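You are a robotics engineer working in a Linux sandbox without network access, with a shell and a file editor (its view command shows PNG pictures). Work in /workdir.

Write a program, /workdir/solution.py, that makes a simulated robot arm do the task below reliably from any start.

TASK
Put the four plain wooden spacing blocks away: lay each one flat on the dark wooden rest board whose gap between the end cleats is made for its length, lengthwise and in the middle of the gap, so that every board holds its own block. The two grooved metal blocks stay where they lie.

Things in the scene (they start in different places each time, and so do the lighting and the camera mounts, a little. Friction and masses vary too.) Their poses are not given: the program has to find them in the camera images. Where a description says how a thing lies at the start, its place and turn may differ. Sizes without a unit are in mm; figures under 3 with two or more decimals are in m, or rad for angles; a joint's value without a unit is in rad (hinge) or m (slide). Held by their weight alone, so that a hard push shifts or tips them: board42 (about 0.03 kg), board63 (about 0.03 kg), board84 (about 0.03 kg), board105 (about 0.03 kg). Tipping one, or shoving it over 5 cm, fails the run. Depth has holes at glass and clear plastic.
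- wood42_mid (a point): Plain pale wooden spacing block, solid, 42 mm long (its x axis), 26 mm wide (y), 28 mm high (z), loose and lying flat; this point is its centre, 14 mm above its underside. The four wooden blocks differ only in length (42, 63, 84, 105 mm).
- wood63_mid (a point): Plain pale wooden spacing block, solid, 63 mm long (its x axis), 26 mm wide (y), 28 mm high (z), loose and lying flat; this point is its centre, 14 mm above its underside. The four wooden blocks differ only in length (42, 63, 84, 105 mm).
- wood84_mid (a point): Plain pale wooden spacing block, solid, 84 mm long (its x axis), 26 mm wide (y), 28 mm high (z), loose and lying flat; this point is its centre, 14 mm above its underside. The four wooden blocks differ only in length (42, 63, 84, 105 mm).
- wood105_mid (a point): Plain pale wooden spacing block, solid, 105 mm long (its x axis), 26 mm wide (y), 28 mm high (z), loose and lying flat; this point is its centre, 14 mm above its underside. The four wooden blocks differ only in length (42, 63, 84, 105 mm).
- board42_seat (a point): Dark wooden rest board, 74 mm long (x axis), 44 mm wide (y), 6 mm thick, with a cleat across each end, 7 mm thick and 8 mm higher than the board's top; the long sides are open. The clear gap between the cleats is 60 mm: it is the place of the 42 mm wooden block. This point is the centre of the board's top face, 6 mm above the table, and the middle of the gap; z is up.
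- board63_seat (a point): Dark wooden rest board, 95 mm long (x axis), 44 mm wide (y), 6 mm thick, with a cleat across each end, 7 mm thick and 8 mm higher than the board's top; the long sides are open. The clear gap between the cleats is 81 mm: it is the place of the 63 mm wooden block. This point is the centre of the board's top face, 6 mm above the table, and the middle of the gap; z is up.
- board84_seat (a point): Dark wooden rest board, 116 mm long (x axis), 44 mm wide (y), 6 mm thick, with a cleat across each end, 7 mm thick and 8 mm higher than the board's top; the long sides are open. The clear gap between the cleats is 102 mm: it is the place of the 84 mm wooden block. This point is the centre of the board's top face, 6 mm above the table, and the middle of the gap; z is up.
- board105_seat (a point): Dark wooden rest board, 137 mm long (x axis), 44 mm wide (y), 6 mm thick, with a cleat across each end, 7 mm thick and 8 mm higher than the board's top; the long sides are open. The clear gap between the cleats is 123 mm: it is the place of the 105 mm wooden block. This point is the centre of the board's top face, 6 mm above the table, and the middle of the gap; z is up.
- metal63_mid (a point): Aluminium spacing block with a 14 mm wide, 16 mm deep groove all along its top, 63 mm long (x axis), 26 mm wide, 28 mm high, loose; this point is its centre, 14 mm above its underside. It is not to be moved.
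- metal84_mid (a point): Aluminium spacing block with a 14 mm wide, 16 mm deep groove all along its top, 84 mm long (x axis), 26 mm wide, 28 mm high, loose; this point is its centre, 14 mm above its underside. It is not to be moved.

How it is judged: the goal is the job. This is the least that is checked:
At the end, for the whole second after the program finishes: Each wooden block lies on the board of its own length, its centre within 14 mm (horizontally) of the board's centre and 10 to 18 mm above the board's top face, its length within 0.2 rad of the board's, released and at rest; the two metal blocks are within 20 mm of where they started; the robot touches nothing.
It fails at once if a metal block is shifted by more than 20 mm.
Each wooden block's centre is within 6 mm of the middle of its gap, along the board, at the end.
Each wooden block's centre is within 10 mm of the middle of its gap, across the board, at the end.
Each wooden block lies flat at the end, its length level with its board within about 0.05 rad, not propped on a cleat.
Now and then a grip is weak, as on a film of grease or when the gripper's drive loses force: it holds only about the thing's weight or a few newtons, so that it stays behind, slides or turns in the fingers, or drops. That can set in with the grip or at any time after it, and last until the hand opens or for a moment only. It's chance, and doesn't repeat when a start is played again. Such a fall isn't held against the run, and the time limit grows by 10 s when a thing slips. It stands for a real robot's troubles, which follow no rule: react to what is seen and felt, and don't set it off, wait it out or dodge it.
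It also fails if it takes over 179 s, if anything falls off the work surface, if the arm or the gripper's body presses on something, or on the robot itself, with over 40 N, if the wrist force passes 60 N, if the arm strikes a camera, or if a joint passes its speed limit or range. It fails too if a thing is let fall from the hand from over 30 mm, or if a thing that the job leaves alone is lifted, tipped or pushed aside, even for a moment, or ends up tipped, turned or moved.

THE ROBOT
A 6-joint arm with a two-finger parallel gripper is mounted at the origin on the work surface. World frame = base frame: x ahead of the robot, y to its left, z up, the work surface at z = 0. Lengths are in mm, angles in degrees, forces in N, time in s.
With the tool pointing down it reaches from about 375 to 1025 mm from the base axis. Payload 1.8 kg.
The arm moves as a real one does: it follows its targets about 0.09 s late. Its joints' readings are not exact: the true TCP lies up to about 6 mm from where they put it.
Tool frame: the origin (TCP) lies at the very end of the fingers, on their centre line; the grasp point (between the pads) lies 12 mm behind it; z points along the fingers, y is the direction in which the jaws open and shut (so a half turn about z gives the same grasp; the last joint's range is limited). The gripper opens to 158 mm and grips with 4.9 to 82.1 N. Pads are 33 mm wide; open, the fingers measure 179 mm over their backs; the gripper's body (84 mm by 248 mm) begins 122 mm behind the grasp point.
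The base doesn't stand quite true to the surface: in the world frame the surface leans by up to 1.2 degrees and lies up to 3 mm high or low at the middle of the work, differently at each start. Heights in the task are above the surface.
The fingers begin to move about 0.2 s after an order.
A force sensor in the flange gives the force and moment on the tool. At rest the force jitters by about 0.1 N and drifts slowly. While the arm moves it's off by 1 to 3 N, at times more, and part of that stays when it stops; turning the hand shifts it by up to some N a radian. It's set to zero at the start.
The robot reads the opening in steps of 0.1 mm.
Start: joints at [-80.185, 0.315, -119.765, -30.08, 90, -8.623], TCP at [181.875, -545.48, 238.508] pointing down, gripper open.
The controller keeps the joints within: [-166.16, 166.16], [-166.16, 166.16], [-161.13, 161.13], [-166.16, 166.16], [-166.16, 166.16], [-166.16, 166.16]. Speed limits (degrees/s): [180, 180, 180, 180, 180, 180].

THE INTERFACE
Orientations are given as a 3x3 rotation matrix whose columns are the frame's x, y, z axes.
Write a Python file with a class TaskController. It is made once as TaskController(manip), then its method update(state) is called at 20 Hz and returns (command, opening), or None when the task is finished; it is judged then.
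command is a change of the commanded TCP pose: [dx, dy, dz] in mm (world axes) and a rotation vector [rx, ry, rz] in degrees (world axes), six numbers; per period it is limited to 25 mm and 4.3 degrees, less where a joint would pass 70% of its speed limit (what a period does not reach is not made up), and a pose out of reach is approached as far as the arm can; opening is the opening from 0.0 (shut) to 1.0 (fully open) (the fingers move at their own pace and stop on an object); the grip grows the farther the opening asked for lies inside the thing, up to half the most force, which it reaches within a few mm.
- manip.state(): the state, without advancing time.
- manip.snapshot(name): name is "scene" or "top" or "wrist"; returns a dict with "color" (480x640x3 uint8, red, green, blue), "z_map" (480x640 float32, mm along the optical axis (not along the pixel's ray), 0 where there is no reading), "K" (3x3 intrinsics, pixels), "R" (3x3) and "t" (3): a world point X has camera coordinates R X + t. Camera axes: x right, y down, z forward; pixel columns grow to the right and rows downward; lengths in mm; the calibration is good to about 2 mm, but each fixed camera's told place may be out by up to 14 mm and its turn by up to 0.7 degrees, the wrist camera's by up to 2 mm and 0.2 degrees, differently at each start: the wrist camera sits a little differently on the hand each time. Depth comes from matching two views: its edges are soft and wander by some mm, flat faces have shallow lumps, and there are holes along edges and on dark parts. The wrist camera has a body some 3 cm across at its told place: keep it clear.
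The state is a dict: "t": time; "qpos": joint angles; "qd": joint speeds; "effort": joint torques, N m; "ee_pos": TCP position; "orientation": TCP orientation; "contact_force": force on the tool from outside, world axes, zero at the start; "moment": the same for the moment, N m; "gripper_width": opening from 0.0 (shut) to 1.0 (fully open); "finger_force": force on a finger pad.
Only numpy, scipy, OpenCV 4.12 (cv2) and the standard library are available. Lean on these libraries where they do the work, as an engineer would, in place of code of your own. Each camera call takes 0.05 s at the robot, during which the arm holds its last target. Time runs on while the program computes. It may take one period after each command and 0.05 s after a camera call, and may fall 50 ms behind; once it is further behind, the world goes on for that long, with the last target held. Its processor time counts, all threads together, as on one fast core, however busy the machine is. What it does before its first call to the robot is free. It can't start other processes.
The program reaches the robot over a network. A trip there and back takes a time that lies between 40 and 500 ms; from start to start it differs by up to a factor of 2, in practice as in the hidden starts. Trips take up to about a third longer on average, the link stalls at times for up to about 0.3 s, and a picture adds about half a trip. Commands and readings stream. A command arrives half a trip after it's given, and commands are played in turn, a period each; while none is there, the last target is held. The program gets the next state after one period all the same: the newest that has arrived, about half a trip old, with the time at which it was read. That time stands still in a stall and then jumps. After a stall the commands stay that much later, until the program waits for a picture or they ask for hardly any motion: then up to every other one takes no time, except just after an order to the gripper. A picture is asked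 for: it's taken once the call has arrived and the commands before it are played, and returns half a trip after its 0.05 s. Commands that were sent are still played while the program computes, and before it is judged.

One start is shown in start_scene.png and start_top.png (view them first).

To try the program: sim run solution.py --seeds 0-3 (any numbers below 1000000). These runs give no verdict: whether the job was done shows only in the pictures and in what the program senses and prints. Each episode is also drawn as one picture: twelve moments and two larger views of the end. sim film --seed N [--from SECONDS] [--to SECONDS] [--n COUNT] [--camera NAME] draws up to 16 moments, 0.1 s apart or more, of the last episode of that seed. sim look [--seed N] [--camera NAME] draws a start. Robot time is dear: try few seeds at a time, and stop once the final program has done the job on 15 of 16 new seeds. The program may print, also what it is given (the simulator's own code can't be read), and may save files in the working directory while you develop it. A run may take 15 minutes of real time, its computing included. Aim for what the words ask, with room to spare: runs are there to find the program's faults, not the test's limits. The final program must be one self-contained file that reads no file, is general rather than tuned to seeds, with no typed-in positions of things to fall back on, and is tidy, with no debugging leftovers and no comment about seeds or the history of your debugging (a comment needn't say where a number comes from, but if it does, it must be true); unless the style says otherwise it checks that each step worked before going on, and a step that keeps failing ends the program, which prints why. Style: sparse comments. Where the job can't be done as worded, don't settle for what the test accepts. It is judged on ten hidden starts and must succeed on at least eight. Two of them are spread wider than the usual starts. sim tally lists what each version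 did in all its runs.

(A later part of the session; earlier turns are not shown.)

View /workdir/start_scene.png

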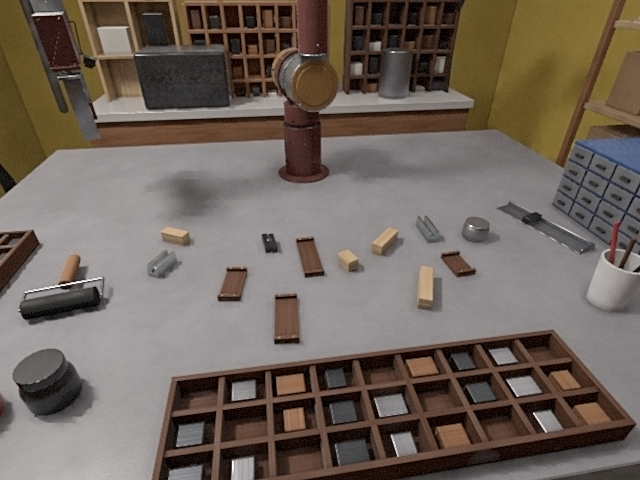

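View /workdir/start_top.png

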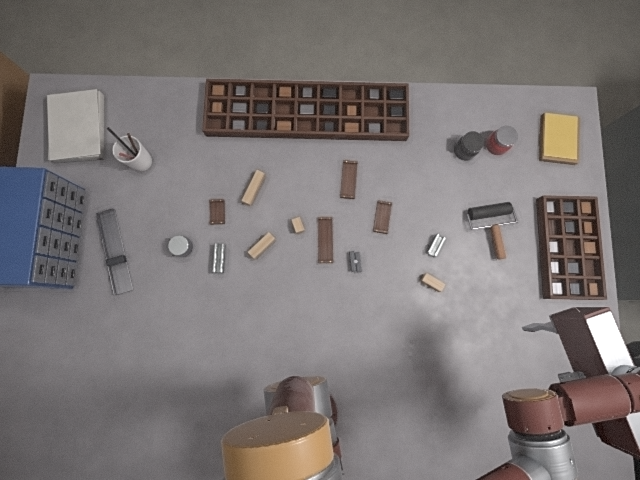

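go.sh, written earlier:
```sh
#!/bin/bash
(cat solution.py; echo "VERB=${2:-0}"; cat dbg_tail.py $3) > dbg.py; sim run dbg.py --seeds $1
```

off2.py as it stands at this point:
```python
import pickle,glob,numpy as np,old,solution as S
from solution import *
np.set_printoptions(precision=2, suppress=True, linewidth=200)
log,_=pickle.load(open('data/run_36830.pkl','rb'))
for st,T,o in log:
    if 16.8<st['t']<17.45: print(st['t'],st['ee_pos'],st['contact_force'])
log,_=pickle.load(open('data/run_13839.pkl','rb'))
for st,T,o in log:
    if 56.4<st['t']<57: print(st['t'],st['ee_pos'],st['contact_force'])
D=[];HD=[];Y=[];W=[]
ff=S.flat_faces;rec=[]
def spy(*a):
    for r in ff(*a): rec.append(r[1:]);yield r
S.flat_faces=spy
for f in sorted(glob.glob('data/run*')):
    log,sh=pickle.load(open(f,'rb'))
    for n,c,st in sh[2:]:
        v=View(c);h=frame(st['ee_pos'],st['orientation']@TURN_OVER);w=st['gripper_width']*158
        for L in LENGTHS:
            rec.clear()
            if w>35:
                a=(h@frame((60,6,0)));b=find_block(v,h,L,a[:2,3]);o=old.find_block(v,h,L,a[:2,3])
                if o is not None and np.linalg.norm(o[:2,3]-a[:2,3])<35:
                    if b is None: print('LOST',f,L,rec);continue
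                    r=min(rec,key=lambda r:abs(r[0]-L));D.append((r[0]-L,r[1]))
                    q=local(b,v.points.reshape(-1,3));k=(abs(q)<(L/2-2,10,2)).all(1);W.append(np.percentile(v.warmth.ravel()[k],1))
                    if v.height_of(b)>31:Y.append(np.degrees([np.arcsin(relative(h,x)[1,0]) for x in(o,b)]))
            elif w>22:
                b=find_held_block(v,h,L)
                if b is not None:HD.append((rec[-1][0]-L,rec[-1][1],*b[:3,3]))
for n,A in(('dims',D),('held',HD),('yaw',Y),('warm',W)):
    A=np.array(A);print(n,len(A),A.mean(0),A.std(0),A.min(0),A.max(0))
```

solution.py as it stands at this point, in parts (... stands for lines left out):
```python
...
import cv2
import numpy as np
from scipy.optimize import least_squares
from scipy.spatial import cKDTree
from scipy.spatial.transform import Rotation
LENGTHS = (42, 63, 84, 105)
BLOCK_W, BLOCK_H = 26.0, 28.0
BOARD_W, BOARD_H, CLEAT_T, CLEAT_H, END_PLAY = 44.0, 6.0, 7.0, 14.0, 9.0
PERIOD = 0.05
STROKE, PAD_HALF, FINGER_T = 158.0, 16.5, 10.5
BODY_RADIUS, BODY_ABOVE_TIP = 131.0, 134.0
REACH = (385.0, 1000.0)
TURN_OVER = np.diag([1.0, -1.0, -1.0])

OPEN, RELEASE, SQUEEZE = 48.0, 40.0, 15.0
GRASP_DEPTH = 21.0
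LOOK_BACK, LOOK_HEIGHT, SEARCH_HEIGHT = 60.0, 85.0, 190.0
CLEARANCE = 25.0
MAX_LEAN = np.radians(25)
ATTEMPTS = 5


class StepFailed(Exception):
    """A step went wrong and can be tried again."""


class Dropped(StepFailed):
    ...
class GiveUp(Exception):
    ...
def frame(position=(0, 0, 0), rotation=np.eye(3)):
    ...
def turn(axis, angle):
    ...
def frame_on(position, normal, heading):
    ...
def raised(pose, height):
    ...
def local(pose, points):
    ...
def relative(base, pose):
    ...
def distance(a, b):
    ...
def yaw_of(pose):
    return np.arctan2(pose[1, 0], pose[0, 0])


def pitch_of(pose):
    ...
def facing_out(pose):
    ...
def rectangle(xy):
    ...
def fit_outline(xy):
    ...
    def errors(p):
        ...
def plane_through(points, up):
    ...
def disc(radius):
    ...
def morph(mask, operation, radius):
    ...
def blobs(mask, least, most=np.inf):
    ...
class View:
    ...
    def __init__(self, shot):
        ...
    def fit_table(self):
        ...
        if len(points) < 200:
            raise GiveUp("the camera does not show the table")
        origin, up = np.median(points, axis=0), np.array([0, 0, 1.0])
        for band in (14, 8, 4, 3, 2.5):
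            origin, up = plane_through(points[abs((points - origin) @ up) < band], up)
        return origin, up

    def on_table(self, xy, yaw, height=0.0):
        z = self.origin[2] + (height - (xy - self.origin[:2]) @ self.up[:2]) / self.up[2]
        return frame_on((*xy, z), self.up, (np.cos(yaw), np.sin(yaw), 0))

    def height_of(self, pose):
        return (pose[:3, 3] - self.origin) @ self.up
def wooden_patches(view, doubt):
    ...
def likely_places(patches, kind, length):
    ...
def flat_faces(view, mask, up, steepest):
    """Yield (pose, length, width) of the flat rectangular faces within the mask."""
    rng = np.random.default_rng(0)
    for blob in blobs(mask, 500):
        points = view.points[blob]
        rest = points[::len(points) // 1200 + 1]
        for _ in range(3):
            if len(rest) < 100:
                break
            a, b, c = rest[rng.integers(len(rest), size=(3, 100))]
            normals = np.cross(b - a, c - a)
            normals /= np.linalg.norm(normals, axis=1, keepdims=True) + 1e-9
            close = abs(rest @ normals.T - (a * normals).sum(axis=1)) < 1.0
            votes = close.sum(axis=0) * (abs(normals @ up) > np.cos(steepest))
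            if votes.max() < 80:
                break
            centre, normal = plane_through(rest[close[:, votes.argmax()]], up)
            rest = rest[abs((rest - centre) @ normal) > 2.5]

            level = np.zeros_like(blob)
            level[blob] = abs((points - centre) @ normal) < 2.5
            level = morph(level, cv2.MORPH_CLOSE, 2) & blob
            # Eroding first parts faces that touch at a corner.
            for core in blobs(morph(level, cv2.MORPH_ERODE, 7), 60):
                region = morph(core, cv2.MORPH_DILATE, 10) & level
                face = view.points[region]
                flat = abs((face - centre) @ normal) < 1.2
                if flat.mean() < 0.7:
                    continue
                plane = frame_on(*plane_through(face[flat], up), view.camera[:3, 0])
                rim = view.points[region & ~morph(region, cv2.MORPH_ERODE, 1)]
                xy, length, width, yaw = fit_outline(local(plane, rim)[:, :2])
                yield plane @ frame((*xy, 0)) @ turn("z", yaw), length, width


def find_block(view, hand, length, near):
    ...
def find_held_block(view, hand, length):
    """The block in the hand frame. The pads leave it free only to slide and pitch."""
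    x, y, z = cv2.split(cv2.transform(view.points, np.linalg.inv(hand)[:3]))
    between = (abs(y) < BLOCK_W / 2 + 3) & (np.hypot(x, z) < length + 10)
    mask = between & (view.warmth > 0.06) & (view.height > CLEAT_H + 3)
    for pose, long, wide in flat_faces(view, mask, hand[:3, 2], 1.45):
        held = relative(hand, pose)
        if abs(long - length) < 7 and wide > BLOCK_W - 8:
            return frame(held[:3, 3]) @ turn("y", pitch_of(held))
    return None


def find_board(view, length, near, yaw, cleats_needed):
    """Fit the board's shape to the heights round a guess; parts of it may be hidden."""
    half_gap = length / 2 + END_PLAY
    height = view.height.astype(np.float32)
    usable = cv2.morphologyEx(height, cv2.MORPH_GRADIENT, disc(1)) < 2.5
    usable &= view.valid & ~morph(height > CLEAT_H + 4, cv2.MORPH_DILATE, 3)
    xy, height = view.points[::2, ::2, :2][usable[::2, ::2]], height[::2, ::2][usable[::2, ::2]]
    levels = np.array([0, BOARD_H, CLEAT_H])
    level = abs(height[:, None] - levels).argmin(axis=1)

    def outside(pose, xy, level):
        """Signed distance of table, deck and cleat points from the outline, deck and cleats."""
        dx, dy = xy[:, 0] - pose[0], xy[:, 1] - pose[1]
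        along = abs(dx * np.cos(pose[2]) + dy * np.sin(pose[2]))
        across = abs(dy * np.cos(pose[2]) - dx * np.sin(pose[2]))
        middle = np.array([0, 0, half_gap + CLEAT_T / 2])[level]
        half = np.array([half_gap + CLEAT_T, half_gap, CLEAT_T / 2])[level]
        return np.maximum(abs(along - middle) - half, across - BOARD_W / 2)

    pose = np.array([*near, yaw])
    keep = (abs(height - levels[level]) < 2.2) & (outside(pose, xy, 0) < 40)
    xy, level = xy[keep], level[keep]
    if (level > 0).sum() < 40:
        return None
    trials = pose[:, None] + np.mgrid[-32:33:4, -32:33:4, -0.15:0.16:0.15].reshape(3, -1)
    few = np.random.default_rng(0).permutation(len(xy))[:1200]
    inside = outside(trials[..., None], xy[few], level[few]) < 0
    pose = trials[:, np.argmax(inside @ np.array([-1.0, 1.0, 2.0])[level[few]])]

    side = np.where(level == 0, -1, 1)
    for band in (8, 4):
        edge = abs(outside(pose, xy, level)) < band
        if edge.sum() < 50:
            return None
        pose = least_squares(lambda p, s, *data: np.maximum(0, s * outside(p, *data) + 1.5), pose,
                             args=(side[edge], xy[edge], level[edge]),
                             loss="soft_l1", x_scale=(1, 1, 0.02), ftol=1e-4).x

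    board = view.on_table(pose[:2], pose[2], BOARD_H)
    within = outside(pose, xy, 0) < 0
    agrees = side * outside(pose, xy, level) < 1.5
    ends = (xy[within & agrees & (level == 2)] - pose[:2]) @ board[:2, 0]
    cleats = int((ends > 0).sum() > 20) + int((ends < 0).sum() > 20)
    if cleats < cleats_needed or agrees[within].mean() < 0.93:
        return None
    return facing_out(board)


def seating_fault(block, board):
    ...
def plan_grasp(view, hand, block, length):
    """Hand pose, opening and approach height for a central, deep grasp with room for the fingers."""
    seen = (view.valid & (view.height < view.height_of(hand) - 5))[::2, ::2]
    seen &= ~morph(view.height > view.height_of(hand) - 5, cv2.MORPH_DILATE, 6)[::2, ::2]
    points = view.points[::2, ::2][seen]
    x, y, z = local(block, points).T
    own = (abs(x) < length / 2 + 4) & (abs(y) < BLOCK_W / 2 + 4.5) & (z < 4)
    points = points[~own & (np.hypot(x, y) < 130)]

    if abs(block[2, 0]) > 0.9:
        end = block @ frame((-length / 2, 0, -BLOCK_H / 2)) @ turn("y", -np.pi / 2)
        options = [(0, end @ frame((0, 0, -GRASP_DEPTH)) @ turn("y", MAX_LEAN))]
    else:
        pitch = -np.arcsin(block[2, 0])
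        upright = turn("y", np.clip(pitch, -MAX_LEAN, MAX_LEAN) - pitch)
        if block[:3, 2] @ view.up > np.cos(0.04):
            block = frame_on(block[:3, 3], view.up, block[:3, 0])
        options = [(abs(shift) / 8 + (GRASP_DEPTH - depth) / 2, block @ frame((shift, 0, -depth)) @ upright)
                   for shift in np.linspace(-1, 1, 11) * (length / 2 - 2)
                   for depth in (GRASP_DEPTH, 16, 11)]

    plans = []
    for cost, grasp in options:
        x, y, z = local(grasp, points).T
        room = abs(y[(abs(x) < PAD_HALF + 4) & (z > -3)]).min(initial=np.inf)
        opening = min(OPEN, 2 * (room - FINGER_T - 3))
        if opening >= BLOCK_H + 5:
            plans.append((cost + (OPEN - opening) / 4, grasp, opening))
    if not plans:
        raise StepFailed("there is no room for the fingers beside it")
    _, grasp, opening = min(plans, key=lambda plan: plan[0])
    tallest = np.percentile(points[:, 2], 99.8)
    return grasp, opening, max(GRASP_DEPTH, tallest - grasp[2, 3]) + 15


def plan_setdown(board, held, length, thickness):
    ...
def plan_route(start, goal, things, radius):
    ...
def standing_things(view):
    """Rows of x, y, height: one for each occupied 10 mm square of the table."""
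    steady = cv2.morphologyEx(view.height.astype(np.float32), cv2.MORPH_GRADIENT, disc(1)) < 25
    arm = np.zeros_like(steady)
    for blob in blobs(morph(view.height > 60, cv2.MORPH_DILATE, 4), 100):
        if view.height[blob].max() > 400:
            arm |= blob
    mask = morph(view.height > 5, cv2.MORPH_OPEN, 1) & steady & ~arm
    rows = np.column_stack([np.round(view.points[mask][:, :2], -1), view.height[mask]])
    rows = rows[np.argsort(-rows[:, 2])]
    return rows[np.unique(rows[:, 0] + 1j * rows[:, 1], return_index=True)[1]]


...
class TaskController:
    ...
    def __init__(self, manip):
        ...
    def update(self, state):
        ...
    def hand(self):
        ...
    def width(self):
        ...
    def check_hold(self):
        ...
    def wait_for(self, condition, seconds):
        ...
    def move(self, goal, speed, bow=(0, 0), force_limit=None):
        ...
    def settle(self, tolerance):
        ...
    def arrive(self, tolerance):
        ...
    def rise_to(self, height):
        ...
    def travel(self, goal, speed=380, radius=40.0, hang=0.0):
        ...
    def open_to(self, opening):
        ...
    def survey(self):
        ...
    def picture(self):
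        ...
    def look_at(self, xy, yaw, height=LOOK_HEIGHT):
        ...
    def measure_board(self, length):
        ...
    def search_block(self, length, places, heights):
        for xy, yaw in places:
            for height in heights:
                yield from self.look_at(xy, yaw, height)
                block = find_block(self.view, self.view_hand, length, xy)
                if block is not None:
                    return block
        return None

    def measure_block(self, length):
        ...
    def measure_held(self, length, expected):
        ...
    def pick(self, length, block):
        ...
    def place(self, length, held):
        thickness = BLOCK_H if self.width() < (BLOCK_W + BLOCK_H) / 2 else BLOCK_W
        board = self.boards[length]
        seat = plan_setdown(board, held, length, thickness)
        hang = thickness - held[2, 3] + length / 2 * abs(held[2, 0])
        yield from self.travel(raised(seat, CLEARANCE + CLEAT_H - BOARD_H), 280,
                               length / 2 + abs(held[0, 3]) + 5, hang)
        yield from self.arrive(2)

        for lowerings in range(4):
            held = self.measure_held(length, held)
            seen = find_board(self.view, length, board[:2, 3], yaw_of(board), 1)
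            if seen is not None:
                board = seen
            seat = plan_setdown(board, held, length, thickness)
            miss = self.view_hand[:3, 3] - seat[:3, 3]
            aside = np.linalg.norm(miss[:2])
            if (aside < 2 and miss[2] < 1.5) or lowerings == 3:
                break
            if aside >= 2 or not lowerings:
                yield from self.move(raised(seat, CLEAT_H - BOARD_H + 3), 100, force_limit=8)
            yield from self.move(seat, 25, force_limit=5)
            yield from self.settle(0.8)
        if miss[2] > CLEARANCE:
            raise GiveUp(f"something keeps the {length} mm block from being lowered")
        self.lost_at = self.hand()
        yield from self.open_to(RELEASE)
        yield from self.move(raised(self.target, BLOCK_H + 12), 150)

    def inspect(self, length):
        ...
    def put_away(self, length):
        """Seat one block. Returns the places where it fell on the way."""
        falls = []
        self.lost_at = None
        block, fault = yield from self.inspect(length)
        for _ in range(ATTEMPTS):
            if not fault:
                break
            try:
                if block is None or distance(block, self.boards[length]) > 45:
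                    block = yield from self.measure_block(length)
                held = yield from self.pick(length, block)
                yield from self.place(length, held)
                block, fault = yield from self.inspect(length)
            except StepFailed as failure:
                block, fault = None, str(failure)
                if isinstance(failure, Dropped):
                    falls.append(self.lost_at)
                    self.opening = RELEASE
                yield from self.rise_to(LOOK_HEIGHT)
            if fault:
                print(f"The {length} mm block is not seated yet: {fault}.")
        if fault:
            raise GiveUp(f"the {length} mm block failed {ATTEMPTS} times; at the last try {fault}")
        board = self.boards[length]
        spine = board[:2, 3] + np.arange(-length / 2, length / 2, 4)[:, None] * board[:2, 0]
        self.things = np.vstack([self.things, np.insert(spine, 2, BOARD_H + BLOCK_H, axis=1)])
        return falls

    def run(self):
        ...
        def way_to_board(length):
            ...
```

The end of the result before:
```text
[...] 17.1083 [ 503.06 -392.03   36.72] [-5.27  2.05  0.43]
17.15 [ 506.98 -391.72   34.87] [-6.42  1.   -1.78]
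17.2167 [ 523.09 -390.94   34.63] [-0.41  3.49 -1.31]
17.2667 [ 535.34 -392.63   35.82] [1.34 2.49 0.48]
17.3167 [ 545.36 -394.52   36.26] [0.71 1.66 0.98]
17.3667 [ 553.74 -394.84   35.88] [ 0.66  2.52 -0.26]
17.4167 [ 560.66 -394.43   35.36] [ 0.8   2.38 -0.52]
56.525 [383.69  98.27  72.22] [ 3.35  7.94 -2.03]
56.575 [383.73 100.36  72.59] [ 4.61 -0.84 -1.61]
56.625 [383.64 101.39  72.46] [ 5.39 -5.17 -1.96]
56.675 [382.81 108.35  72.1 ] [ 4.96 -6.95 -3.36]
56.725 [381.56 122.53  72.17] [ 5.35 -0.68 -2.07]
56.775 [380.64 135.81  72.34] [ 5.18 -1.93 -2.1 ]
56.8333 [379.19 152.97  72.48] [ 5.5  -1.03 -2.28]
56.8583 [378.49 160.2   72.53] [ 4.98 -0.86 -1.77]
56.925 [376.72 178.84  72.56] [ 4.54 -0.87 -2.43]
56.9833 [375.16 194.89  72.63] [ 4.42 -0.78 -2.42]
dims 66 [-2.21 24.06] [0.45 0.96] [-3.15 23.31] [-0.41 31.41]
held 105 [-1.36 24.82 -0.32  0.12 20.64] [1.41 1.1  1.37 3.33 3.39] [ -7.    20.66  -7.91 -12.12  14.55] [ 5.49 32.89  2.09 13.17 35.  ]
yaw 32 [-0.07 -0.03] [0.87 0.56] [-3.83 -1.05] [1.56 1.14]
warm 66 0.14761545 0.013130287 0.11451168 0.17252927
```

```bash
cd /workdir; python3 - <<'E'
s=open('solution.py').read()
s=s.replace("if abs(long - length) < 7 and wide > BLOCK_W - 8:","if abs(long - length) < 7 and wide > BLOCK_W - 6 and abs(held[1, 3]) < 6 and abs(held[1, 2]) < 0.2:")
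s=s.replace('turn("z", yaw), length, width','turn("z", yaw), length + EDGE_LOSS, width + EDGE_LOSS')
s=s.replace("CLEARANCE = 25.0\n","CLEARANCE = 25.0\nEDGE_LOSS = 2.0  # soft depth edges make a face look this much smaller\n")
open('solution.py','w').write(s)
s=open('off2.py').read()
s=s[:s.index("log,_=")]+s[s.index("D=[];"):]
s=s.replace("D.append((r[0]-L,r[1]))","D.append((r[0]-L,r[1]));r[1]>29 and print(f,st['t'],L,rec)")
open('off2.py','w').write(s)
E
python3 off2.py
cat > inj.py <<'E'

# Test harness only: lets go of blocks in mid-carry to exercise the recovery.
_D=TaskController
class TaskController(_D):
    def __init__(s,m):
        _D.__init__(s,m);s.used=set();s.cur=None;s.k=0
    def place(s,L,held):
        s.cur=L;s.d0=distance(s.target,s.boards[L]);s.frac={42:.5,63:.25,84:.7,105:.0}[L]
        try: yield from _D.place(s,L,held)
        finally: s.cur=None
    def update(s,st):
        r=_D.update(s,st)
        if r is None: return r
        if s.cur and s.cur not in s.used and np.linalg.norm((s.target-s.boards[s.cur])[:2,3])<max(14,s.frac*s.d0):
            s.used.add(s.cur);s.k=6;print('INJECT drop',s.cur,st['t'],s.target[:3,3])
        if s.k>0: s.k-=1;return r[0],30/158
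        return r
E
./go.sh 9-10 1 inj.py
```

```text
dims 66 [-0.24 25.92] [0.39 0.26] [-1.15 25.31] [ 0.69 26.44]
held 97 [ 0.57 26.69 -0.04 -0.34 19.94] [1.01 0.22 0.66 0.76 1.73] [-3.63 26.3  -1.69 -2.36 14.55] [ 1.55 27.21  2.09  1.72 21.76]
yaw 32 [-0.07 -0.03] [0.87 0.56] [-3.83 -1.05] [1.56 1.14]
warm 66 0.14761545 0.013130287 0.11451168 0.17252927
seed 9: stopped at 88.74 s: the program stopped with an error, or used up its computing time (88.74 s, 1.38 s of it while the program computed)
  peaks (forces smoothed over 0.04 s; joint_speed as a share of its limit): {'wrist_N': 5.53, 'joint_speed': 0.56}
  printed:
    Traceback (most recent call last):
      File "/workdir/dbg.py", line 737, in update
        r=_D.update(s,st)
      File "/workdir/dbg.py", line 724, in update
        pickle.dump((s.log,s.shots),open(n,'wb'))
        ~~~~~~~~~~~^^^^^^^^^^^^^^^^^^^^^^^^^^^^^^
    OSError: [Errno 27] File too large
       2 t4.8 find_board ([511.1, -34.2, 2.4], -10.2, 1.1) 48ms [-0.96  2.81 -0.4 ] 0.0
       2 t4.8 find_block None 9ms [-0.96  2.81 -0.4 ] 0.0
       3 t6.5 find_block ([686.8, 148.4, 19.1], -15.8, 1.1) 35ms [-0.86  2.55 -0.65] 0.0
       4 t9.7 find_held_block ([0.3, -1.2, 21.2], 0.0, 0.0) 16ms [-0.62  2.49  0.22] 41.0
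    INJECT drop 84 10.5417 [623.39  98.78  48.52]
    The 84 mm block is not seated yet: it slipped from the fingers.
       5 t12.8 find_block ([573.9, 50.1, 22.5], -15.6, 1.1) 12ms [-1.13  2.28 -0.48] 0.0
       6 t16.2 find_held_block ([-0.4, -1.3, 15.9], 0.0, 0.1) 16ms [-0.53  2.57 -0.08] 41.0
       7 t17.7 find_held_block ([-0.2, -1.3, 15.9], 0.0, 0.1) 18ms [-0.93  3.02 -0.3 ] 41.0
       7 t17.7 find_board ([510.7, -34.5, 2.4], -9.3, 1.1) 28ms [-0.93  3.02 -0.3 ] 41.0
       8 t19.3 find_held_block ([-0.4, -1.3, 15.9], 0.0, 0.1) 16ms [-0.96  2.56 -0.17] 41.0
       8 t19.3 find_board ([510.8, -34.3, 2.5], -10.3, 1.1) 35ms [-0.96  2.56 -0.17] 41.0
       9 t21.6 find_board ([511.0, -34.4, 2.4], -9.9, 1.1) 26ms [-0.73  2.59 -0.27] 0.0
       9 t21.6 find_block ([511.0, -34.5, 30.3], -9.7, 1.0) 19ms [-0.73  2.59 -0.27] 0.0
       SEAT ([-0.4, -0.2, 27.8], 0.2, -0.0) None
       10 t23.3 find_board ([509.9, 165.7, 0.7], -7.4, 1.2) 23ms [-1.47  2.72 -0.35] 0.0
       10 t23.3 find_block None 0ms [-1.47  2.72 -0.35] 0.0
       11 t25.9 find_block ([657.3, -6.7, 21.5], 66.2, 0.4) 43ms [-4.65  3.29 -0.19] 0.0
       12 t29.2 find_held_block ([-1.3, -1.2, 20.8], 0.0, 0.0) 12ms [-4.32  3.18  0.45] 41.0
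    INJECT drop 105 30.425 [518.22 158.71  41.04]
    The 105 mm block is not seated yet: it slipped from the fingers.
       14 t33.0 find_block ([503.0, 156.0, 28.8], -4.9, 1.2) 14ms [-0.93  2.5  -0.57] 0.0
    The 105 mm block is not seated yet: it slipped from the fingers.
       16 t38.1 find_block ([502.2, 154.1, 28.9], -4.7, 1.2) 12ms [-1.11  2.79 -0.22] 0.0
       17 t41.5 find_held_block ([0.5, -1.2, 21.3], 0.0, -0.0) 16ms [-1.15  3.03 -1.15] 41.0
       18 t42.5 find_held_block ([0.4, -1.3, 21.2], 0.0, 0.0) 16ms [-1.25  2.62 -0.87] 41.0
       18 t42.5 find_board ([509.8, 165.9, 0.8], -7.6, 1.2) 35ms [-1.25  2.62 -0.87] 41.0
       19 t44.0 find_held_block ([0.3, -1.3, 21.2], 0.0, 0.0) 19ms [-1.02  2.68 -0.41] 41.0
       19 t44.0 find_board ([509.6, 165.9, 0.9], -7.6, 1.2) 39ms [-1.02  2.68 -0.41] 41.0
       20 t46.2 find_board ([509.9, 165.6, 0.7], -7.6, 1.2) 41ms [-1.12  3.32 -0.41] 0.0
       20 t46.2 find_block ([510.2, 166.6, 28.6], -6.9, 1.1) 12ms [-1.12  3.32 -0.41] 0.0
       SEAT ([-0.4, 0.9, 27.9], 0.8, -0.1) None
       21 t47.8 find_board ([433.9, 326.6, 0.5], -6.7, 1.2) 36ms [-1.42  3.   -0.43] 0.0
       21 t47.8 find_block None 19ms [-1.42  3.   -0.43] 0.0
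       22 t50.5 find_block ([430.4, -217.3, 26.7], -83.7, 0.1) 16ms [-0.6  -0.43  0.01] 0.0
       23 t53.7 find_held_block ([0.2, -1.4, 21.6], 0.0, 0.1) 16ms [-0.57 -1.   -0.88] 41.0
    INJECT drop 63 56.1167 [413.45 199.79  64.9 ]
    The 63 mm block is not seated yet: it slipped from the fingers.
       24 t58.6 find_block ([431.2, 242.4, 23.1], -24.2, 1.1) 25ms [-0.81  2.99 -0.29] 0.0
       25 t62.0 find_held_block ([0.3, -1.4, 16.7], 0.0, 0.1) 16ms [-0.52  2.04 -0.31] 40.9
       26 t63.1 find_held_block ([0.3, -1.4, 16.7], 0.0, 0.1) 16ms [-1.55  2.57 -1.14] 40.9
       26 t63.1 find_board ([433.9, 327.1, 0.7], -6.6, 1.2) 47ms [-1.55  2.57 -1.14] 40.9
       27 t64.7 find_held_block ([0.2, -1.4, 16.6], 0.0, 0.2) 16ms [-1.12  2.8   0.4 ] 40.9
       27 t64.7 find_board ([434.0, 326.7, 0.7], -6.8, 1.2) 24ms [-1.12  2.8   0.4 ] 40.9
       28 t66.9 find_board ([433.8, 326.6, 0.4], -6.6, 1.2) 53ms [-0.84  2.4  -0.72] 0.0
       28 t66.9 find_block ([434.2, 327.5, 28.4], -5.7, 1.3) 28ms [-0.84  2.4  -0.72] 0.0
       SEAT ([-0.3, 0.6, 28.0], 0.9, 0.1) None
       29 t69.6 find_board ([640.6, -113.6, 0.3], -10.5, 1.0) 38ms [-1.48  2.86 -0.28] 0.0
       29 t69.6 find_block None 4ms [-1.48  2.86 -0.28] 0.0
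       30 t72.5 find_block ([529.7, 427.0, 19.7], 41.0, 0.9) 16ms [-3.69  2.86 -0.66] 0.0
       31 t75.7 find_held_block ([-0.7, -1.4, 21.0], 0.0, 0.4) 12ms [-3.56  3.59  0.66] 41.0
    INJECT drop 42 77.35 [642.11 155.33  43.31]
    The 42 mm block is not seated yet: it slipped from the fingers.
       32 t79.7 find_block ([647.7, 108.2, 20.9], 11.5, 1.1) 27ms [-1.93  2.54 -0.56] 0.0
       33 t83.0 find_held_block ([-0.9, -1.5, 10.7], 0.0, 0.1) 16ms [-2.28  3.44  0.06] 14.9
       34 t84.7 find_held_block ([-0.8, -1.7, 10.7], 0.0, 0.1) 16ms [-1.51  2.94 -0.4 ] 14.9
       34 t84.7 find_board ([640.4, -113.7, 0.2], -10.0, 1.0) 47ms [-1.51  2.94 -0.4 ] 14.9
       35 t86.3 find_held_block ([-0.8, -1.6, 10.7], 0.0, 0.2) 16ms [-1.35  2.82 -0.32] 14.9
       35 t86.3 find_board ([640.5, -113.2, 0.3], -10.5, 1.0) 40ms [-1.35  2.82 -0.32] 14.9
       36 t88.7 find_board ([640.6, -113.4, 0.3], -10.3, 1.0) 27ms [-1.38  2.89 -0.51] 0.0
       36 t88.7 find_block ([641.0, -113.3, 28.2], -10.3, 1.2) 18ms [-1.38  2.89 -0.51] 0.0
       SEAT ([-0.1, 0.0, 27.9], -0.0, 0.2) None
    Done: all four blocks were seen seated on their boards.
    data/run_6060.pkl 37 pics, t 88.3583
seed 10: ran (59.07 s, 1.27 s of it while the program computed)
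  peaks (forces smoothed over 0.04 s; joint_speed as a share of its limit): {'wrist_N': 6.14, 'joint_speed': 0.48}
  printed:
       2 t5.4 find_board ([542.4, -82.6, 1.0], 3.6, 1.1) 53ms [ 1.06 -2.24 -0.05] 0.0
       2 t5.4 find_block None 12ms [ 1.06 -2.24 -0.05] 0.0
       3 t8.2 find_block ([385.7, -444.0, 22.5], 64.6, -0.5) 20ms [ 2.93 -1.89 -0.08] 0.0
       4 t11.3 find_held_block ([-0.1, 0.8, 21.3], 0.0, 0.1) 19ms [ 3.17 -2.7  -0.1 ] 41.0
    INJECT drop 63 12.8833 [ 545.76 -172.04   40.69]
    The 63 mm block is not seated yet: it slipped from the fingers.
       6 t15.9 find_block ([545.6, -163.9, 21.8], 12.7, 1.0) 20ms [ 1.46 -2.43 -0.58] 0.0
       7 t19.2 find_held_block ([-16.8, 0.8, 11.8], 0.0, -0.1) 12ms [ 1.45 -2.76  0.27] 41.0
       8 t20.8 find_held_block ([-16.9, 0.9, 11.8], 0.0, -0.1) 12ms [ 0.93 -3.38 -0.69] 41.0
       8 t20.8 find_board ([541.9, -83.2, 1.0], 3.8, 1.1) 39ms [ 0.93 -3.38 -0.69] 41.0
       9 t22.8 find_held_block ([-17.0, 0.8, 11.8], 0.0, -0.0) 16ms [ 0.54 -2.4   1.53] 41.0
       9 t22.8 find_board ([541.9, -83.2, 1.2], 3.3, 1.1) 52ms [ 0.54 -2.4   1.53] 41.0
       10 t25.0 find_board ([542.3, -82.9, 1.0], 3.2, 1.1) 33ms [ 0.87 -2.7  -0.09] 0.0
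       10 t25.0 find_block ([543.0, -83.7, 29.1], 4.2, 1.1) 20ms [ 0.87 -2.7  -0.09] 0.0
       SEAT ([0.0, -0.3, 28.1], 1.0, 0.0) None
       11 t26.9 find_board ([421.9, 166.8, 5.0], -3.0, 1.4) 42ms [ 0.77 -2.71 -0.09] 0.0
       11 t26.9 find_block None 24ms [ 0.77 -2.71 -0.09] 0.0
       12 t29.3 find_block ([373.6, -267.8, 24.5], -38.2, 1.4) 8ms [-0.03 -1.18 -0.03] 0.0
       13 t32.7 find_held_block ([-0.2, 0.9, 21.5], 0.0, -0.0) 13ms [-0.05 -1.56 -0.2 ] 41.0
    INJECT drop 105 35.175 [420.92 154.77  63.82]
    The 105 mm block is not seated yet: it slipped from the fingers.
       15 t37.3 find_block ([412.2, 219.6, 25.8], 3.5, 1.3) 35ms [ 0.9  -2.33  0.11] 0.0
       16 t40.7 find_held_block ([19.8, 0.9, 9.0], 0.0, 3.2) 19ms [ 0.89 -2.5  -0.2 ] 41.1
       17 t42.0 find_held_block ([19.9, 1.0, 9.0], 0.0, 3.1) 16ms [ 0.67 -2.45 -0.95] 41.1
       17 t42.0 find_board ([420.2, 167.2, 5.1], -2.6, 1.4) 39ms [ 0.67 -2.45 -0.95] 41.1
       18 t43.7 find_held_block ([19.9, 1.0, 8.9], 0.0, 3.3) 19ms [ 0.3  -2.98  2.03] 41.0
       18 t43.7 find_board ([420.4, 166.5, 5.3], -1.8, 1.4) 37ms [ 0.3  -2.98  2.03] 41.0
       19 t45.8 find_board ([420.2, 167.0, 5.0], -2.1, 1.4) 42ms [ 0.5  -2.17 -0.11] 0.0
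       19 t45.8 find_block ([420.8, 166.7, 31.0], -2.4, 1.4) 32ms [ 0.5  -2.17 -0.11] 0.0
       SEAT ([0.0, 0.0, 26.0], -0.3, 0.1) None
       20 t47.6 find_board ([551.4, 224.9, 2.6], -8.2, 1.5) 31ms [ 0.36 -2.    0.01] 0.0
       20 t47.6 find_block None 32ms [ 0.36 -2.    0.01] 0.0
       21 t49.3 find_block ([489.7, 54.5, 24.9], -10.8, 1.7) 33ms [ 0.25 -2.52  0.02] 0.0
       22 t52.9 find_held_block ([0.2, 0.8, 21.5], 0.0, 0.1) 14ms [ 0.55 -2.24 -0.15] 41.0
    INJECT drop 42 53.35 [539.43 139.56  46.64]
    The 42 mm block is not seated yet: it slipped from the fingers.
       24 t56.0 find_block ([553.1, 186.5, 24.6], -1.0, 1.3) 27ms [ 0.71 -2.56  0.19] 0.0
    The 42 mm block is not seated yet: there is no room for the fingers beside it.
       25 t56.5 find_block ([553.0, 186.6, 24.6], -1.1, 1.4) 28ms [ 0.81 -2.47  0.05] 0.0
    The 42 mm block is not seated yet: there is no room for the fingers beside it.
       26 t57.0 find_block ([553.1, 186.3, 24.6], -1.0, 1.2) 28ms [ 0.69 -2.5   0.01] 0.0
    The 42 mm block is not seated yet: there is no room for the fingers beside it.
       27 t57.5 find_block ([553.0, 186.6, 24.6], -0.9, 1.4) 27ms [ 0.68 -2.4   0.03] 0.0
    The 42 mm block is not seated yet: there is no room for the fingers beside it.
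    Stopped: the 42 mm block failed 5 times; at the last try there is no room for the fingers beside it.
    data/run_44866.pkl 28 pics, t 57.275
seed 9 drawn, picture: /workdir/pics/film_19_9.png
seed 10 drawn, picture: /workdir/pics/film_19_10.png
2 run
```

```bash
cd /workdir; rm data/run_6060.pkl; cat > v6.py <<'E'
import pickle,sys,numpy as np
from solution import *
log,sh=pickle.load(open(sys.argv[1],'rb'));I=[]
for i in map(int,sys.argv[2:]):
    c=sh[i][1];c=pickle.load(open(c,'rb')) if isinstance(c,str) else c
    v=View(c);im=cv2.applyColorMap(np.clip((v.height+5)*5,0,255).astype('u1'),cv2.COLORMAP_TURBO);im[~v.valid]=0
    I.append(np.vstack([c['color'][...,::-1],im]))
cv2.imwrite('m.png',np.hstack(I))
E
python3 v6.py data/run_44866.pkl 6 15 25
```

View /workdir/m.png

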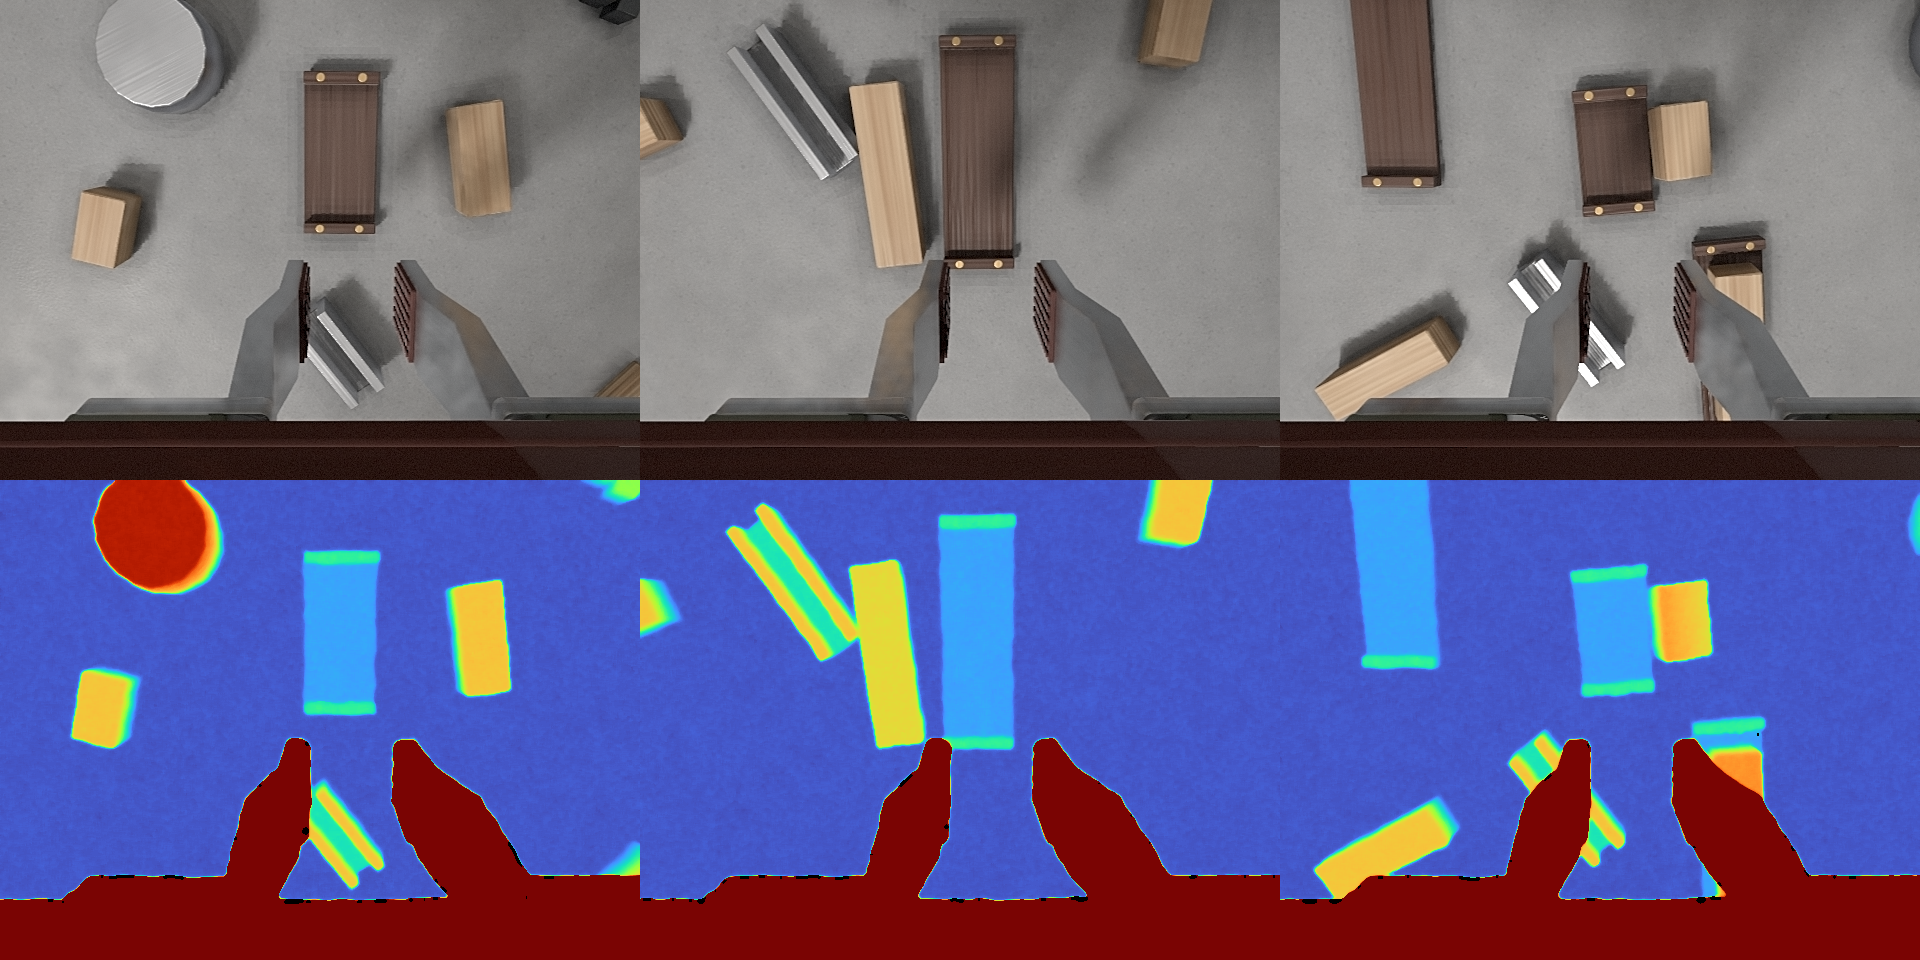

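```bash
cd /workdir; python3 - <<'E'
s=open('solution.py').read()
s=s.replace('''    def on_table(''','''    def smooth(self, step):
        """Pixels whose neighbours differ in height by less than the step."""
        return self.valid & (cv2.morphologyEx(self.height, cv2.MORPH_GRADIENT, disc(1)) < step)

    def on_table(''')
s=s.replace('''    height = view.height.astype(np.float32)
    usable = cv2.morphologyEx(height, cv2.MORPH_GRADIENT, disc(1)) < 2.5
    usable &= view.valid & ~morph(height > CLEAT_H + 4, cv2.MORPH_DILATE, 3)
    xy, height = view.points[::2, ::2, :2][usable[::2, ::2]], height[::2, ::2][usable[::2, ::2]]
''','''    usable = (view.smooth(2.5) & ~morph(view.height > CLEAT_H + 4, cv2.MORPH_DILATE, 3))[::2, ::2]
    xy, height = view.points[::2, ::2, :2][usable], view.height[::2, ::2][usable]
''')
s=s.replace('''    seen = (view.valid & (view.height < view.height_of(hand) - 5))[::2, ::2]
    seen &= ~morph(view.height > view.height_of(hand) - 5, cv2.MORPH_DILATE, 6)[::2, ::2]
    points = view.points[::2, ::2][seen]
''','''    fingers = morph(view.height > view.height_of(hand) - 5, cv2.MORPH_DILATE, 6)
    points = view.points[::2, ::2][(view.smooth(2.5) & ~fingers)[::2, ::2]]
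''')
s=s.replace('''    steady = cv2.morphologyEx(view.height.astype(np.float32), cv2.MORPH_GRADIENT, disc(1)) < 25
    arm = np.zeros_like(steady)''','''    arm = np.zeros_like(view.valid)''').replace("& steady &","& view.smooth(25) &")
s=s.replace("room - FINGER_T - 3)","room - FINGER_T - 4.5)").replace("PAD_HALF + 4)","PAD_HALF + 5)")
s=s.replace('''                if block is not None:
                    return block
''','''                if block is not None and np.linalg.norm(block[:2, 3] - xy) > 25:
                    xy, yaw = block[:2, 3], yaw_of(block)
                    yield from self.look_at(xy, yaw)
                    block = find_block(self.view, self.view_hand, length, xy)
                if block is not None:
                    return block
''')
s=s.replace("return np.arctan2(pose[1, 0], pose[0, 0])","return np.arctan2(-pose[0, 1], pose[1, 1])")
s=s.replace("BOARD_H), 280,","BOARD_H), 210,").replace("distance(block, self.boards[length]) > 45","distance(block, self.boards[length]) > 40")
open('solution.py','w').write(s)
s=open('dbg_tail.py').read()
s=s.replace("pickle.dump((s.log,s.shots),open(n,'wb'))","pickle.dump((s.log,[(a,dict(c,z_map=c['z_map'].astype('f2')),b) for a,c,b in s.shots[:40]]),open(n,'wb'))")
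open('dbg_tail.py','w').write(s)
E
cat > off3.py <<'E'
import pickle,numpy as np
from solution import *
np.set_printoptions(precision=2, suppress=True, linewidth=200)
log,sh=pickle.load(open('data/run_44866.pkl','rb'))
for i,L in((6,63),(15,105),(24,42),(25,42)):
    n,c,st=sh[i];v=View(c);h=frame(st['ee_pos'],st['orientation']@TURN_OVER);b=find_block(v,h,L,h[:2,3])
    print(b[:3,:3].T@v.up,v.height_of(b))
    try:g,o,a=plan_grasp(v,h,b,L);print(relative(b,g)[:3,3],o,a)
    except StepFailed as e:
        q=local(b,v.points[v.smooth(2.5)]);k=(abs(q[:,0])<20)&(abs(q[:,1])>17.5)&(abs(q[:,1])<32)&(q[:,2]>-14);print(e,k.sum(),q[k][:10])
E
python3 off3.py
```

```text
[-0. -0.  1.] 28.071817392507295
[  0.01   0.02 -21.  ] 48.0 36.0
[0. 0. 1.] 26.01725970338438
[-20.21  -0.03 -15.99] 48.0 36.0
[0.   0.21 0.98] 28.50582917492051
[ -0.  -0. -16.] 48.0 36.08989058916693
[0.   0.22 0.98] 28.505572807238604
[  0.   0. -16.] 48.0 36.100819826371165
```

```bash
cd /workdir; python3 - <<'E'
s=open('solution.py').read()
a=s.index("        pitch = -np.arcsin(block[2, 0])");b=s.index("                   for shift in")
s=s[:a]+'''        axis = np.cross(view.up, block[:3, 2])
        tilt = np.arcsin(np.linalg.norm(axis))
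        normal = view.up
        if tilt > 0.04:
            normal = Rotation.from_rotvec(axis / np.sin(tilt) * min(tilt, MAX_LEAN)).apply(normal)
        options = [(abs(shift) / 8 + (GRASP_DEPTH - depth) / 2,
                    frame_on(block[:3] @ (shift, 0, -depth, 1), normal, block[:3, 0]))
'''+s[b:]
open('solution.py','w').write(s)
E
cat > inj2.py <<'E'

# Test harness only: stands the short blocks on end, grips the long ones askew.
_D=TaskController;_pg=plan_grasp;LEAN={}
def plan_grasp(v,h,b,L):
    g,o,a=_pg(v,h,b,L)
    if L in LEAN: g=raised(g,9)@turn('y',np.radians(LEAN.pop(L)))
    return g,o,a
class TaskController(_D):
    used=set()
    def pick(s,L,b):
        if L in s.used: return (yield from _D.pick(s,L,b))
        s.used.add(L);LEAN[L]={42:40,63:-40,84:17,105:-35}[L];print('INJECT lean',L,LEAN[L])
        held=yield from _D.pick(s,L,b)
        if L>70: return held
        end=b@frame((0,0,-28+L/2+1))@turn('y',np.copysign(np.pi/2,pitch_of(held)))@frame((0,0,14))@np.linalg.inv(held)
        yield from s.move(raised(end,35),100);yield from s.arrive(2);yield from s.move(end,40,force_limit=6);yield from s.settle(1)
        s.lost_at=s.hand();yield from s.open_to(48.);raise StepFailed('INJECT on end')
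E
./go.sh 10 0 inj.py; ./go.sh 6 1 inj2.py
```

```text
seed 10: ran (100.14 s, 1.66 s of it while the program computed)
  peaks (forces smoothed over 0.04 s; joint_speed as a share of its limit): {'wrist_N': 15.4, 'joint_speed': 0.48}
  printed:
    INJECT drop 63 13.2833 [ 545.68 -176.75   40.67]
    The 63 mm block is not seated yet: it slipped from the fingers.
       SEAT ([-0.4, -0.1, 28.1], 0.4, 0.0) None
    INJECT drop 105 35.7417 [420.36 153.79  63.75]
    The 105 mm block is not seated yet: it slipped from the fingers.
       SEAT ([0.0, -0.2, 28.0], -0.0, 0.0) None
    INJECT drop 42 53.8333 [536.89 133.26  46.98]
    The 42 mm block is not seated yet: it slipped from the fingers.
    The 42 mm block is not seated yet: it slipped from the fingers.
       SEAT ([-1.3, 0.5, 28.0], -0.3, 0.1) None
       SEAT ([0.4, -0.3, 28.0], 0.1, 0.1) None
    INJECT drop 84 81.9833 [487.79 382.58  44.88]
    The 84 mm block is not seated yet: it slipped from the fingers.
       SEAT ([0.5, 0.6, 27.9], -2.5, -0.1) None
    Done: all four blocks were seen seated on their boards.
    data/run_44866.pkl 43 pics, t 98.1833
seed 10 drawn, picture: /workdir/pics/film_20_10.png
1 run
seed 6: ran (115.83 s, 1.65 s of it while the program computed)
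  peaks (forces smoothed over 0.04 s; joint_speed as a share of its limit): {'wrist_N': 6.83, 'joint_speed': 0.7}
  printed:
       2 t4.7 find_board ([496.0, -277.9, 5.8], -6.4, 1.1) 51ms [-5.07 -0.87 -0.23] 0.0
       2 t4.7 find_block None 16ms [-5.07 -0.87 -0.23] 0.0
       3 t7.5 find_block ([677.9, 228.3, 25.9], 89.5, -0.3) 41ms [-4.45 -7.75  0.15] 0.0
    INJECT lean 105 -35
       4 t11.6 find_held_block ([5.9, -0.9, 11.1], -0.0, 35.0) 16ms [-4.37 -5.97 -2.17] 41.0
       5 t16.8 find_held_block ([6.1, -0.9, 11.0], -0.0, 35.0) 16ms [-3.62 -0.55 -1.97] 41.0
       5 t16.8 find_board ([495.8, -278.0, 5.9], -5.4, 1.1) 32ms [-3.62 -0.55 -1.97] 41.0
       6 t19.2 find_held_block ([5.9, -0.9, 11.1], -0.0, 35.0) 16ms [-4.12 -0.93 -1.37] 41.0
       6 t19.2 find_board ([495.4, -277.8, 6.0], -6.2, 1.1) 28ms [-4.12 -0.93 -1.37] 41.0
       7 t21.6 find_board ([495.1, -278.3, 5.7], -6.2, 1.2) 40ms [-4.71 -0.36  0.16] 0.0
       7 t21.6 find_block ([499.4, -279.2, 33.5], -5.2, 1.1) 16ms [-4.71 -0.36  0.16] 0.0
       SEAT ([3.8, -0.1, 27.9], 1.0, -0.0) it lies 3.8 mm along and -0.1 mm across from the middle of its gap
    The 105 mm block is not seated yet: it lies 3.8 mm along and -0.1 mm across from the middle of its gap.
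       8 t25.1 find_held_block ([-0.6, -0.9, 20.9], -0.0, 0.1) 12ms [-4.76 -0.49 -0.31] 41.0
       9 t26.0 find_held_block ([-0.4, -0.8, 20.9], -0.0, 0.0) 12ms [-4.96 -0.64 -0.43] 41.0
       9 t26.0 find_board ([494.6, -278.1, 5.7], -6.4, 1.2) 20ms [-4.96 -0.64 -0.43] 41.0
       10 t27.6 find_held_block ([-0.5, -0.7, 20.9], -0.0, 0.0) 12ms [-4.59 -0.59  0.21] 41.0
       10 t27.6 find_board ([494.7, -278.1, 5.7], -6.4, 1.2) 20ms [-4.59 -0.59  0.21] 41.0
       11 t29.9 find_board ([495.4, -278.1, 5.7], -6.3, 1.1) 20ms [-4.62 -0.68  0.13] 0.0
       11 t29.9 find_block ([495.0, -278.4, 33.7], -6.4, 1.1) 16ms [-4.62 -0.68  0.13] 0.0
       SEAT ([-0.9, -0.0, 27.9], -0.1, -0.0) None
       12 t31.8 find_board ([527.0, -49.2, 6.3], 8.0, 1.2) 24ms [-6.11 -1.57 -0.22] 0.0
       12 t31.8 find_block None 8ms [-6.11 -1.57 -0.22] 0.0
       13 t33.9 find_block ([377.5, -373.5, 29.0], -54.8, 1.2) 20ms [-1.49  0.37  0.54] 0.0
    INJECT lean 84 17
       14 t38.0 find_held_block ([-2.0, -1.0, 12.1], -0.0, -16.9) 16ms [-1.25  0.62  0.71] 20.1
       15 t41.8 find_held_block ([-2.4, -1.0, 12.0], -0.0, -16.9) 12ms [-6.21 -1.58  0.57] 20.1
       15 t41.8 find_board ([526.9, -49.2, 6.1], 8.0, 1.2) 28ms [-6.21 -1.58  0.57] 20.1
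       16 t43.6 find_held_block ([-2.2, -1.0, 12.1], -0.0, -17.0) 12ms [-5.76 -1.47  0.66] 20.1
       16 t43.6 find_board ([526.8, -49.7, 6.1], 8.1, 1.2) 36ms [-5.76 -1.47  0.66] 20.1
       17 t45.9 find_board ([526.8, -49.1, 6.2], 8.2, 1.2) 36ms [-5.33 -1.44 -0.04] 0.0
       17 t45.9 find_block ([526.8, -49.3, 34.0], 8.2, 1.1) 20ms [-5.33 -1.44 -0.04] 0.0
       SEAT ([-0.6, 0.2, 27.8], 0.0, -0.1) None
       18 t47.6 find_board ([496.5, 93.3, 7.2], 0.5, 1.4) 28ms [-5.01 -1.26  0.02] 0.0
       18 t47.6 find_block None 8ms [-5.01 -1.26  0.02] 0.0
       19 t50.2 find_block ([706.8, 4.0, 24.1], -54.4, 1.3) 52ms [-2.44  0.51 -0.53] 0.0
    INJECT lean 42 40
       20 t54.4 find_held_block ([-5.9, -1.4, 11.9], -0.0, -40.3) 20ms [-1.1   0.63  2.25] 41.0
    The 42 mm block is not seated yet: INJECT on end.
       21 t62.6 find_block ([715.1, -6.2, 16.5], -54.4, 88.0) 60ms [-1.49  0.83 -0.29] 0.0
       22 t66.3 find_held_block ([13.8, -1.2, 8.5], -0.0, 64.4) 12ms [-1.42  0.96  1.91] 41.0
       23 t69.4 find_held_block ([13.5, -0.7, 5.9], -0.0, 65.5) 12ms [-4.02 -1.   -1.44] 41.1
       23 t69.4 find_board ([496.0, 93.3, 7.2], 0.3, 1.4) 44ms [-4.02 -1.   -1.44] 41.1
       24 t71.4 find_held_block ([13.8, -0.8, 5.1], -0.0, 66.0) 16ms [-4.62 -1.18  0.12] 41.0
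       24 t71.4 find_board ([496.0, 93.5, 7.3], 0.7, 1.4) 20ms [-4.62 -1.18  0.12] 41.0
       25 t75.8 find_board ([496.3, 93.1, 7.1], 0.6, 1.4) 28ms [-5.35 -0.7  -0.32] 0.0
       25 t75.8 find_block ([497.2, 92.4, 35.0], -0.1, 1.3) 20ms [-5.35 -0.7  -0.32] 0.0
       SEAT ([0.2, -0.4, 27.8], -0.7, -0.1) None
       26 t77.8 find_board ([562.4, 366.9, 5.9], -3.5, 1.6) 24ms [-4.84 -0.64  0.04] 0.0
       26 t77.8 find_block None 0ms [-4.84 -0.64  0.04] 0.0
       27 t80.9 find_block ([620.7, -119.9, 26.2], 46.4, 0.4) 20ms [-5.97 -4.14 -0.07] 0.0
    INJECT lean 63 -40
       28 t85.3 find_held_block ([7.4, -0.9, 10.7], -0.0, 39.8) 16ms [-4.91 -2.57 -2.58] 41.0
    The 63 mm block is not seated yet: INJECT on end.
       29 t91.8 find_block ([630.5, -108.8, 29.5], 47.5, 88.8) 20ms [-6.05 -3.9  -0.06] 0.0
       30 t95.8 find_held_block ([17.1, -0.7, -3.3], -0.0, 65.1) 12ms [-6.58 -4.44  0.97] 41.0
       31 t100.7 find_held_block ([17.0, -0.9, -3.1], -0.0, 65.0) 12ms [-3.75 -0.61 -1.25] 41.0
       31 t100.7 find_board ([561.7, 367.3, 5.7], -3.3, 1.6) 47ms [-3.75 -0.61 -1.25] 41.0
       32 t103.0 find_held_block ([16.9, -0.9, -3.1], -0.0, 65.1) 12ms [-4.73 -0.78  0.04] 41.0
       32 t103.0 find_board ([562.1, 367.0, 5.6], -3.1, 1.5) 36ms [-4.73 -0.78  0.04] 41.0
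       33 t105.8 find_board ([562.4, 366.8, 5.9], -3.3, 1.6) 36ms [-5.65 -0.44  0.02] 0.0
       33 t105.8 find_block ([569.5, 367.5, 33.6], -3.6, 1.5) 11ms [-5.65 -0.44  0.02] 0.0
       SEAT ([6.2, 1.2, 27.9], -0.3, -0.1) it lies 6.2 mm along and 1.2 mm across from the middle of its gap
    The 63 mm block is not seated yet: it lies 6.2 mm along and 1.2 mm across from the middle of its gap.
       34 t109.3 find_held_block ([0.4, -0.9, 21.7], -0.0, -0.0) 12ms [-4.88 -0.37 -0.75] 41.0
       35 t110.2 find_held_block ([0.7, -1.0, 21.7], -0.0, -0.1) 16ms [-5.13 -0.81 -0.12] 41.0
       35 t110.2 find_board ([562.5, 367.1, 6.3], -3.5, 1.6) 48ms [-5.13 -0.81 -0.12] 41.0
       36 t111.9 find_held_block ([0.5, -1.0, 21.7], -0.0, -0.0) 16ms [-4.9  -0.7   0.81] 41.0
       36 t111.9 find_board ([562.7, 366.4, 6.2], -2.3, 1.6) 19ms [-4.9  -0.7   0.81] 41.0
       37 t114.2 find_board ([562.4, 366.8, 5.9], -3.6, 1.6) 28ms [-5.3  -0.62 -0.13] 0.0
       37 t114.2 find_block ([562.0, 367.5, 33.8], -3.6, 1.5) 12ms [-5.3  -0.62 -0.13] 0.0
       SEAT ([-1.2, 0.8, 27.9], 0.1, -0.1) None
    Done: all four blocks were seen seated on their boards.
    data/run_44174.pkl 38 pics, t 113.875
seed 6 drawn, picture: /workdir/pics/film_21_6.png
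1 run
```

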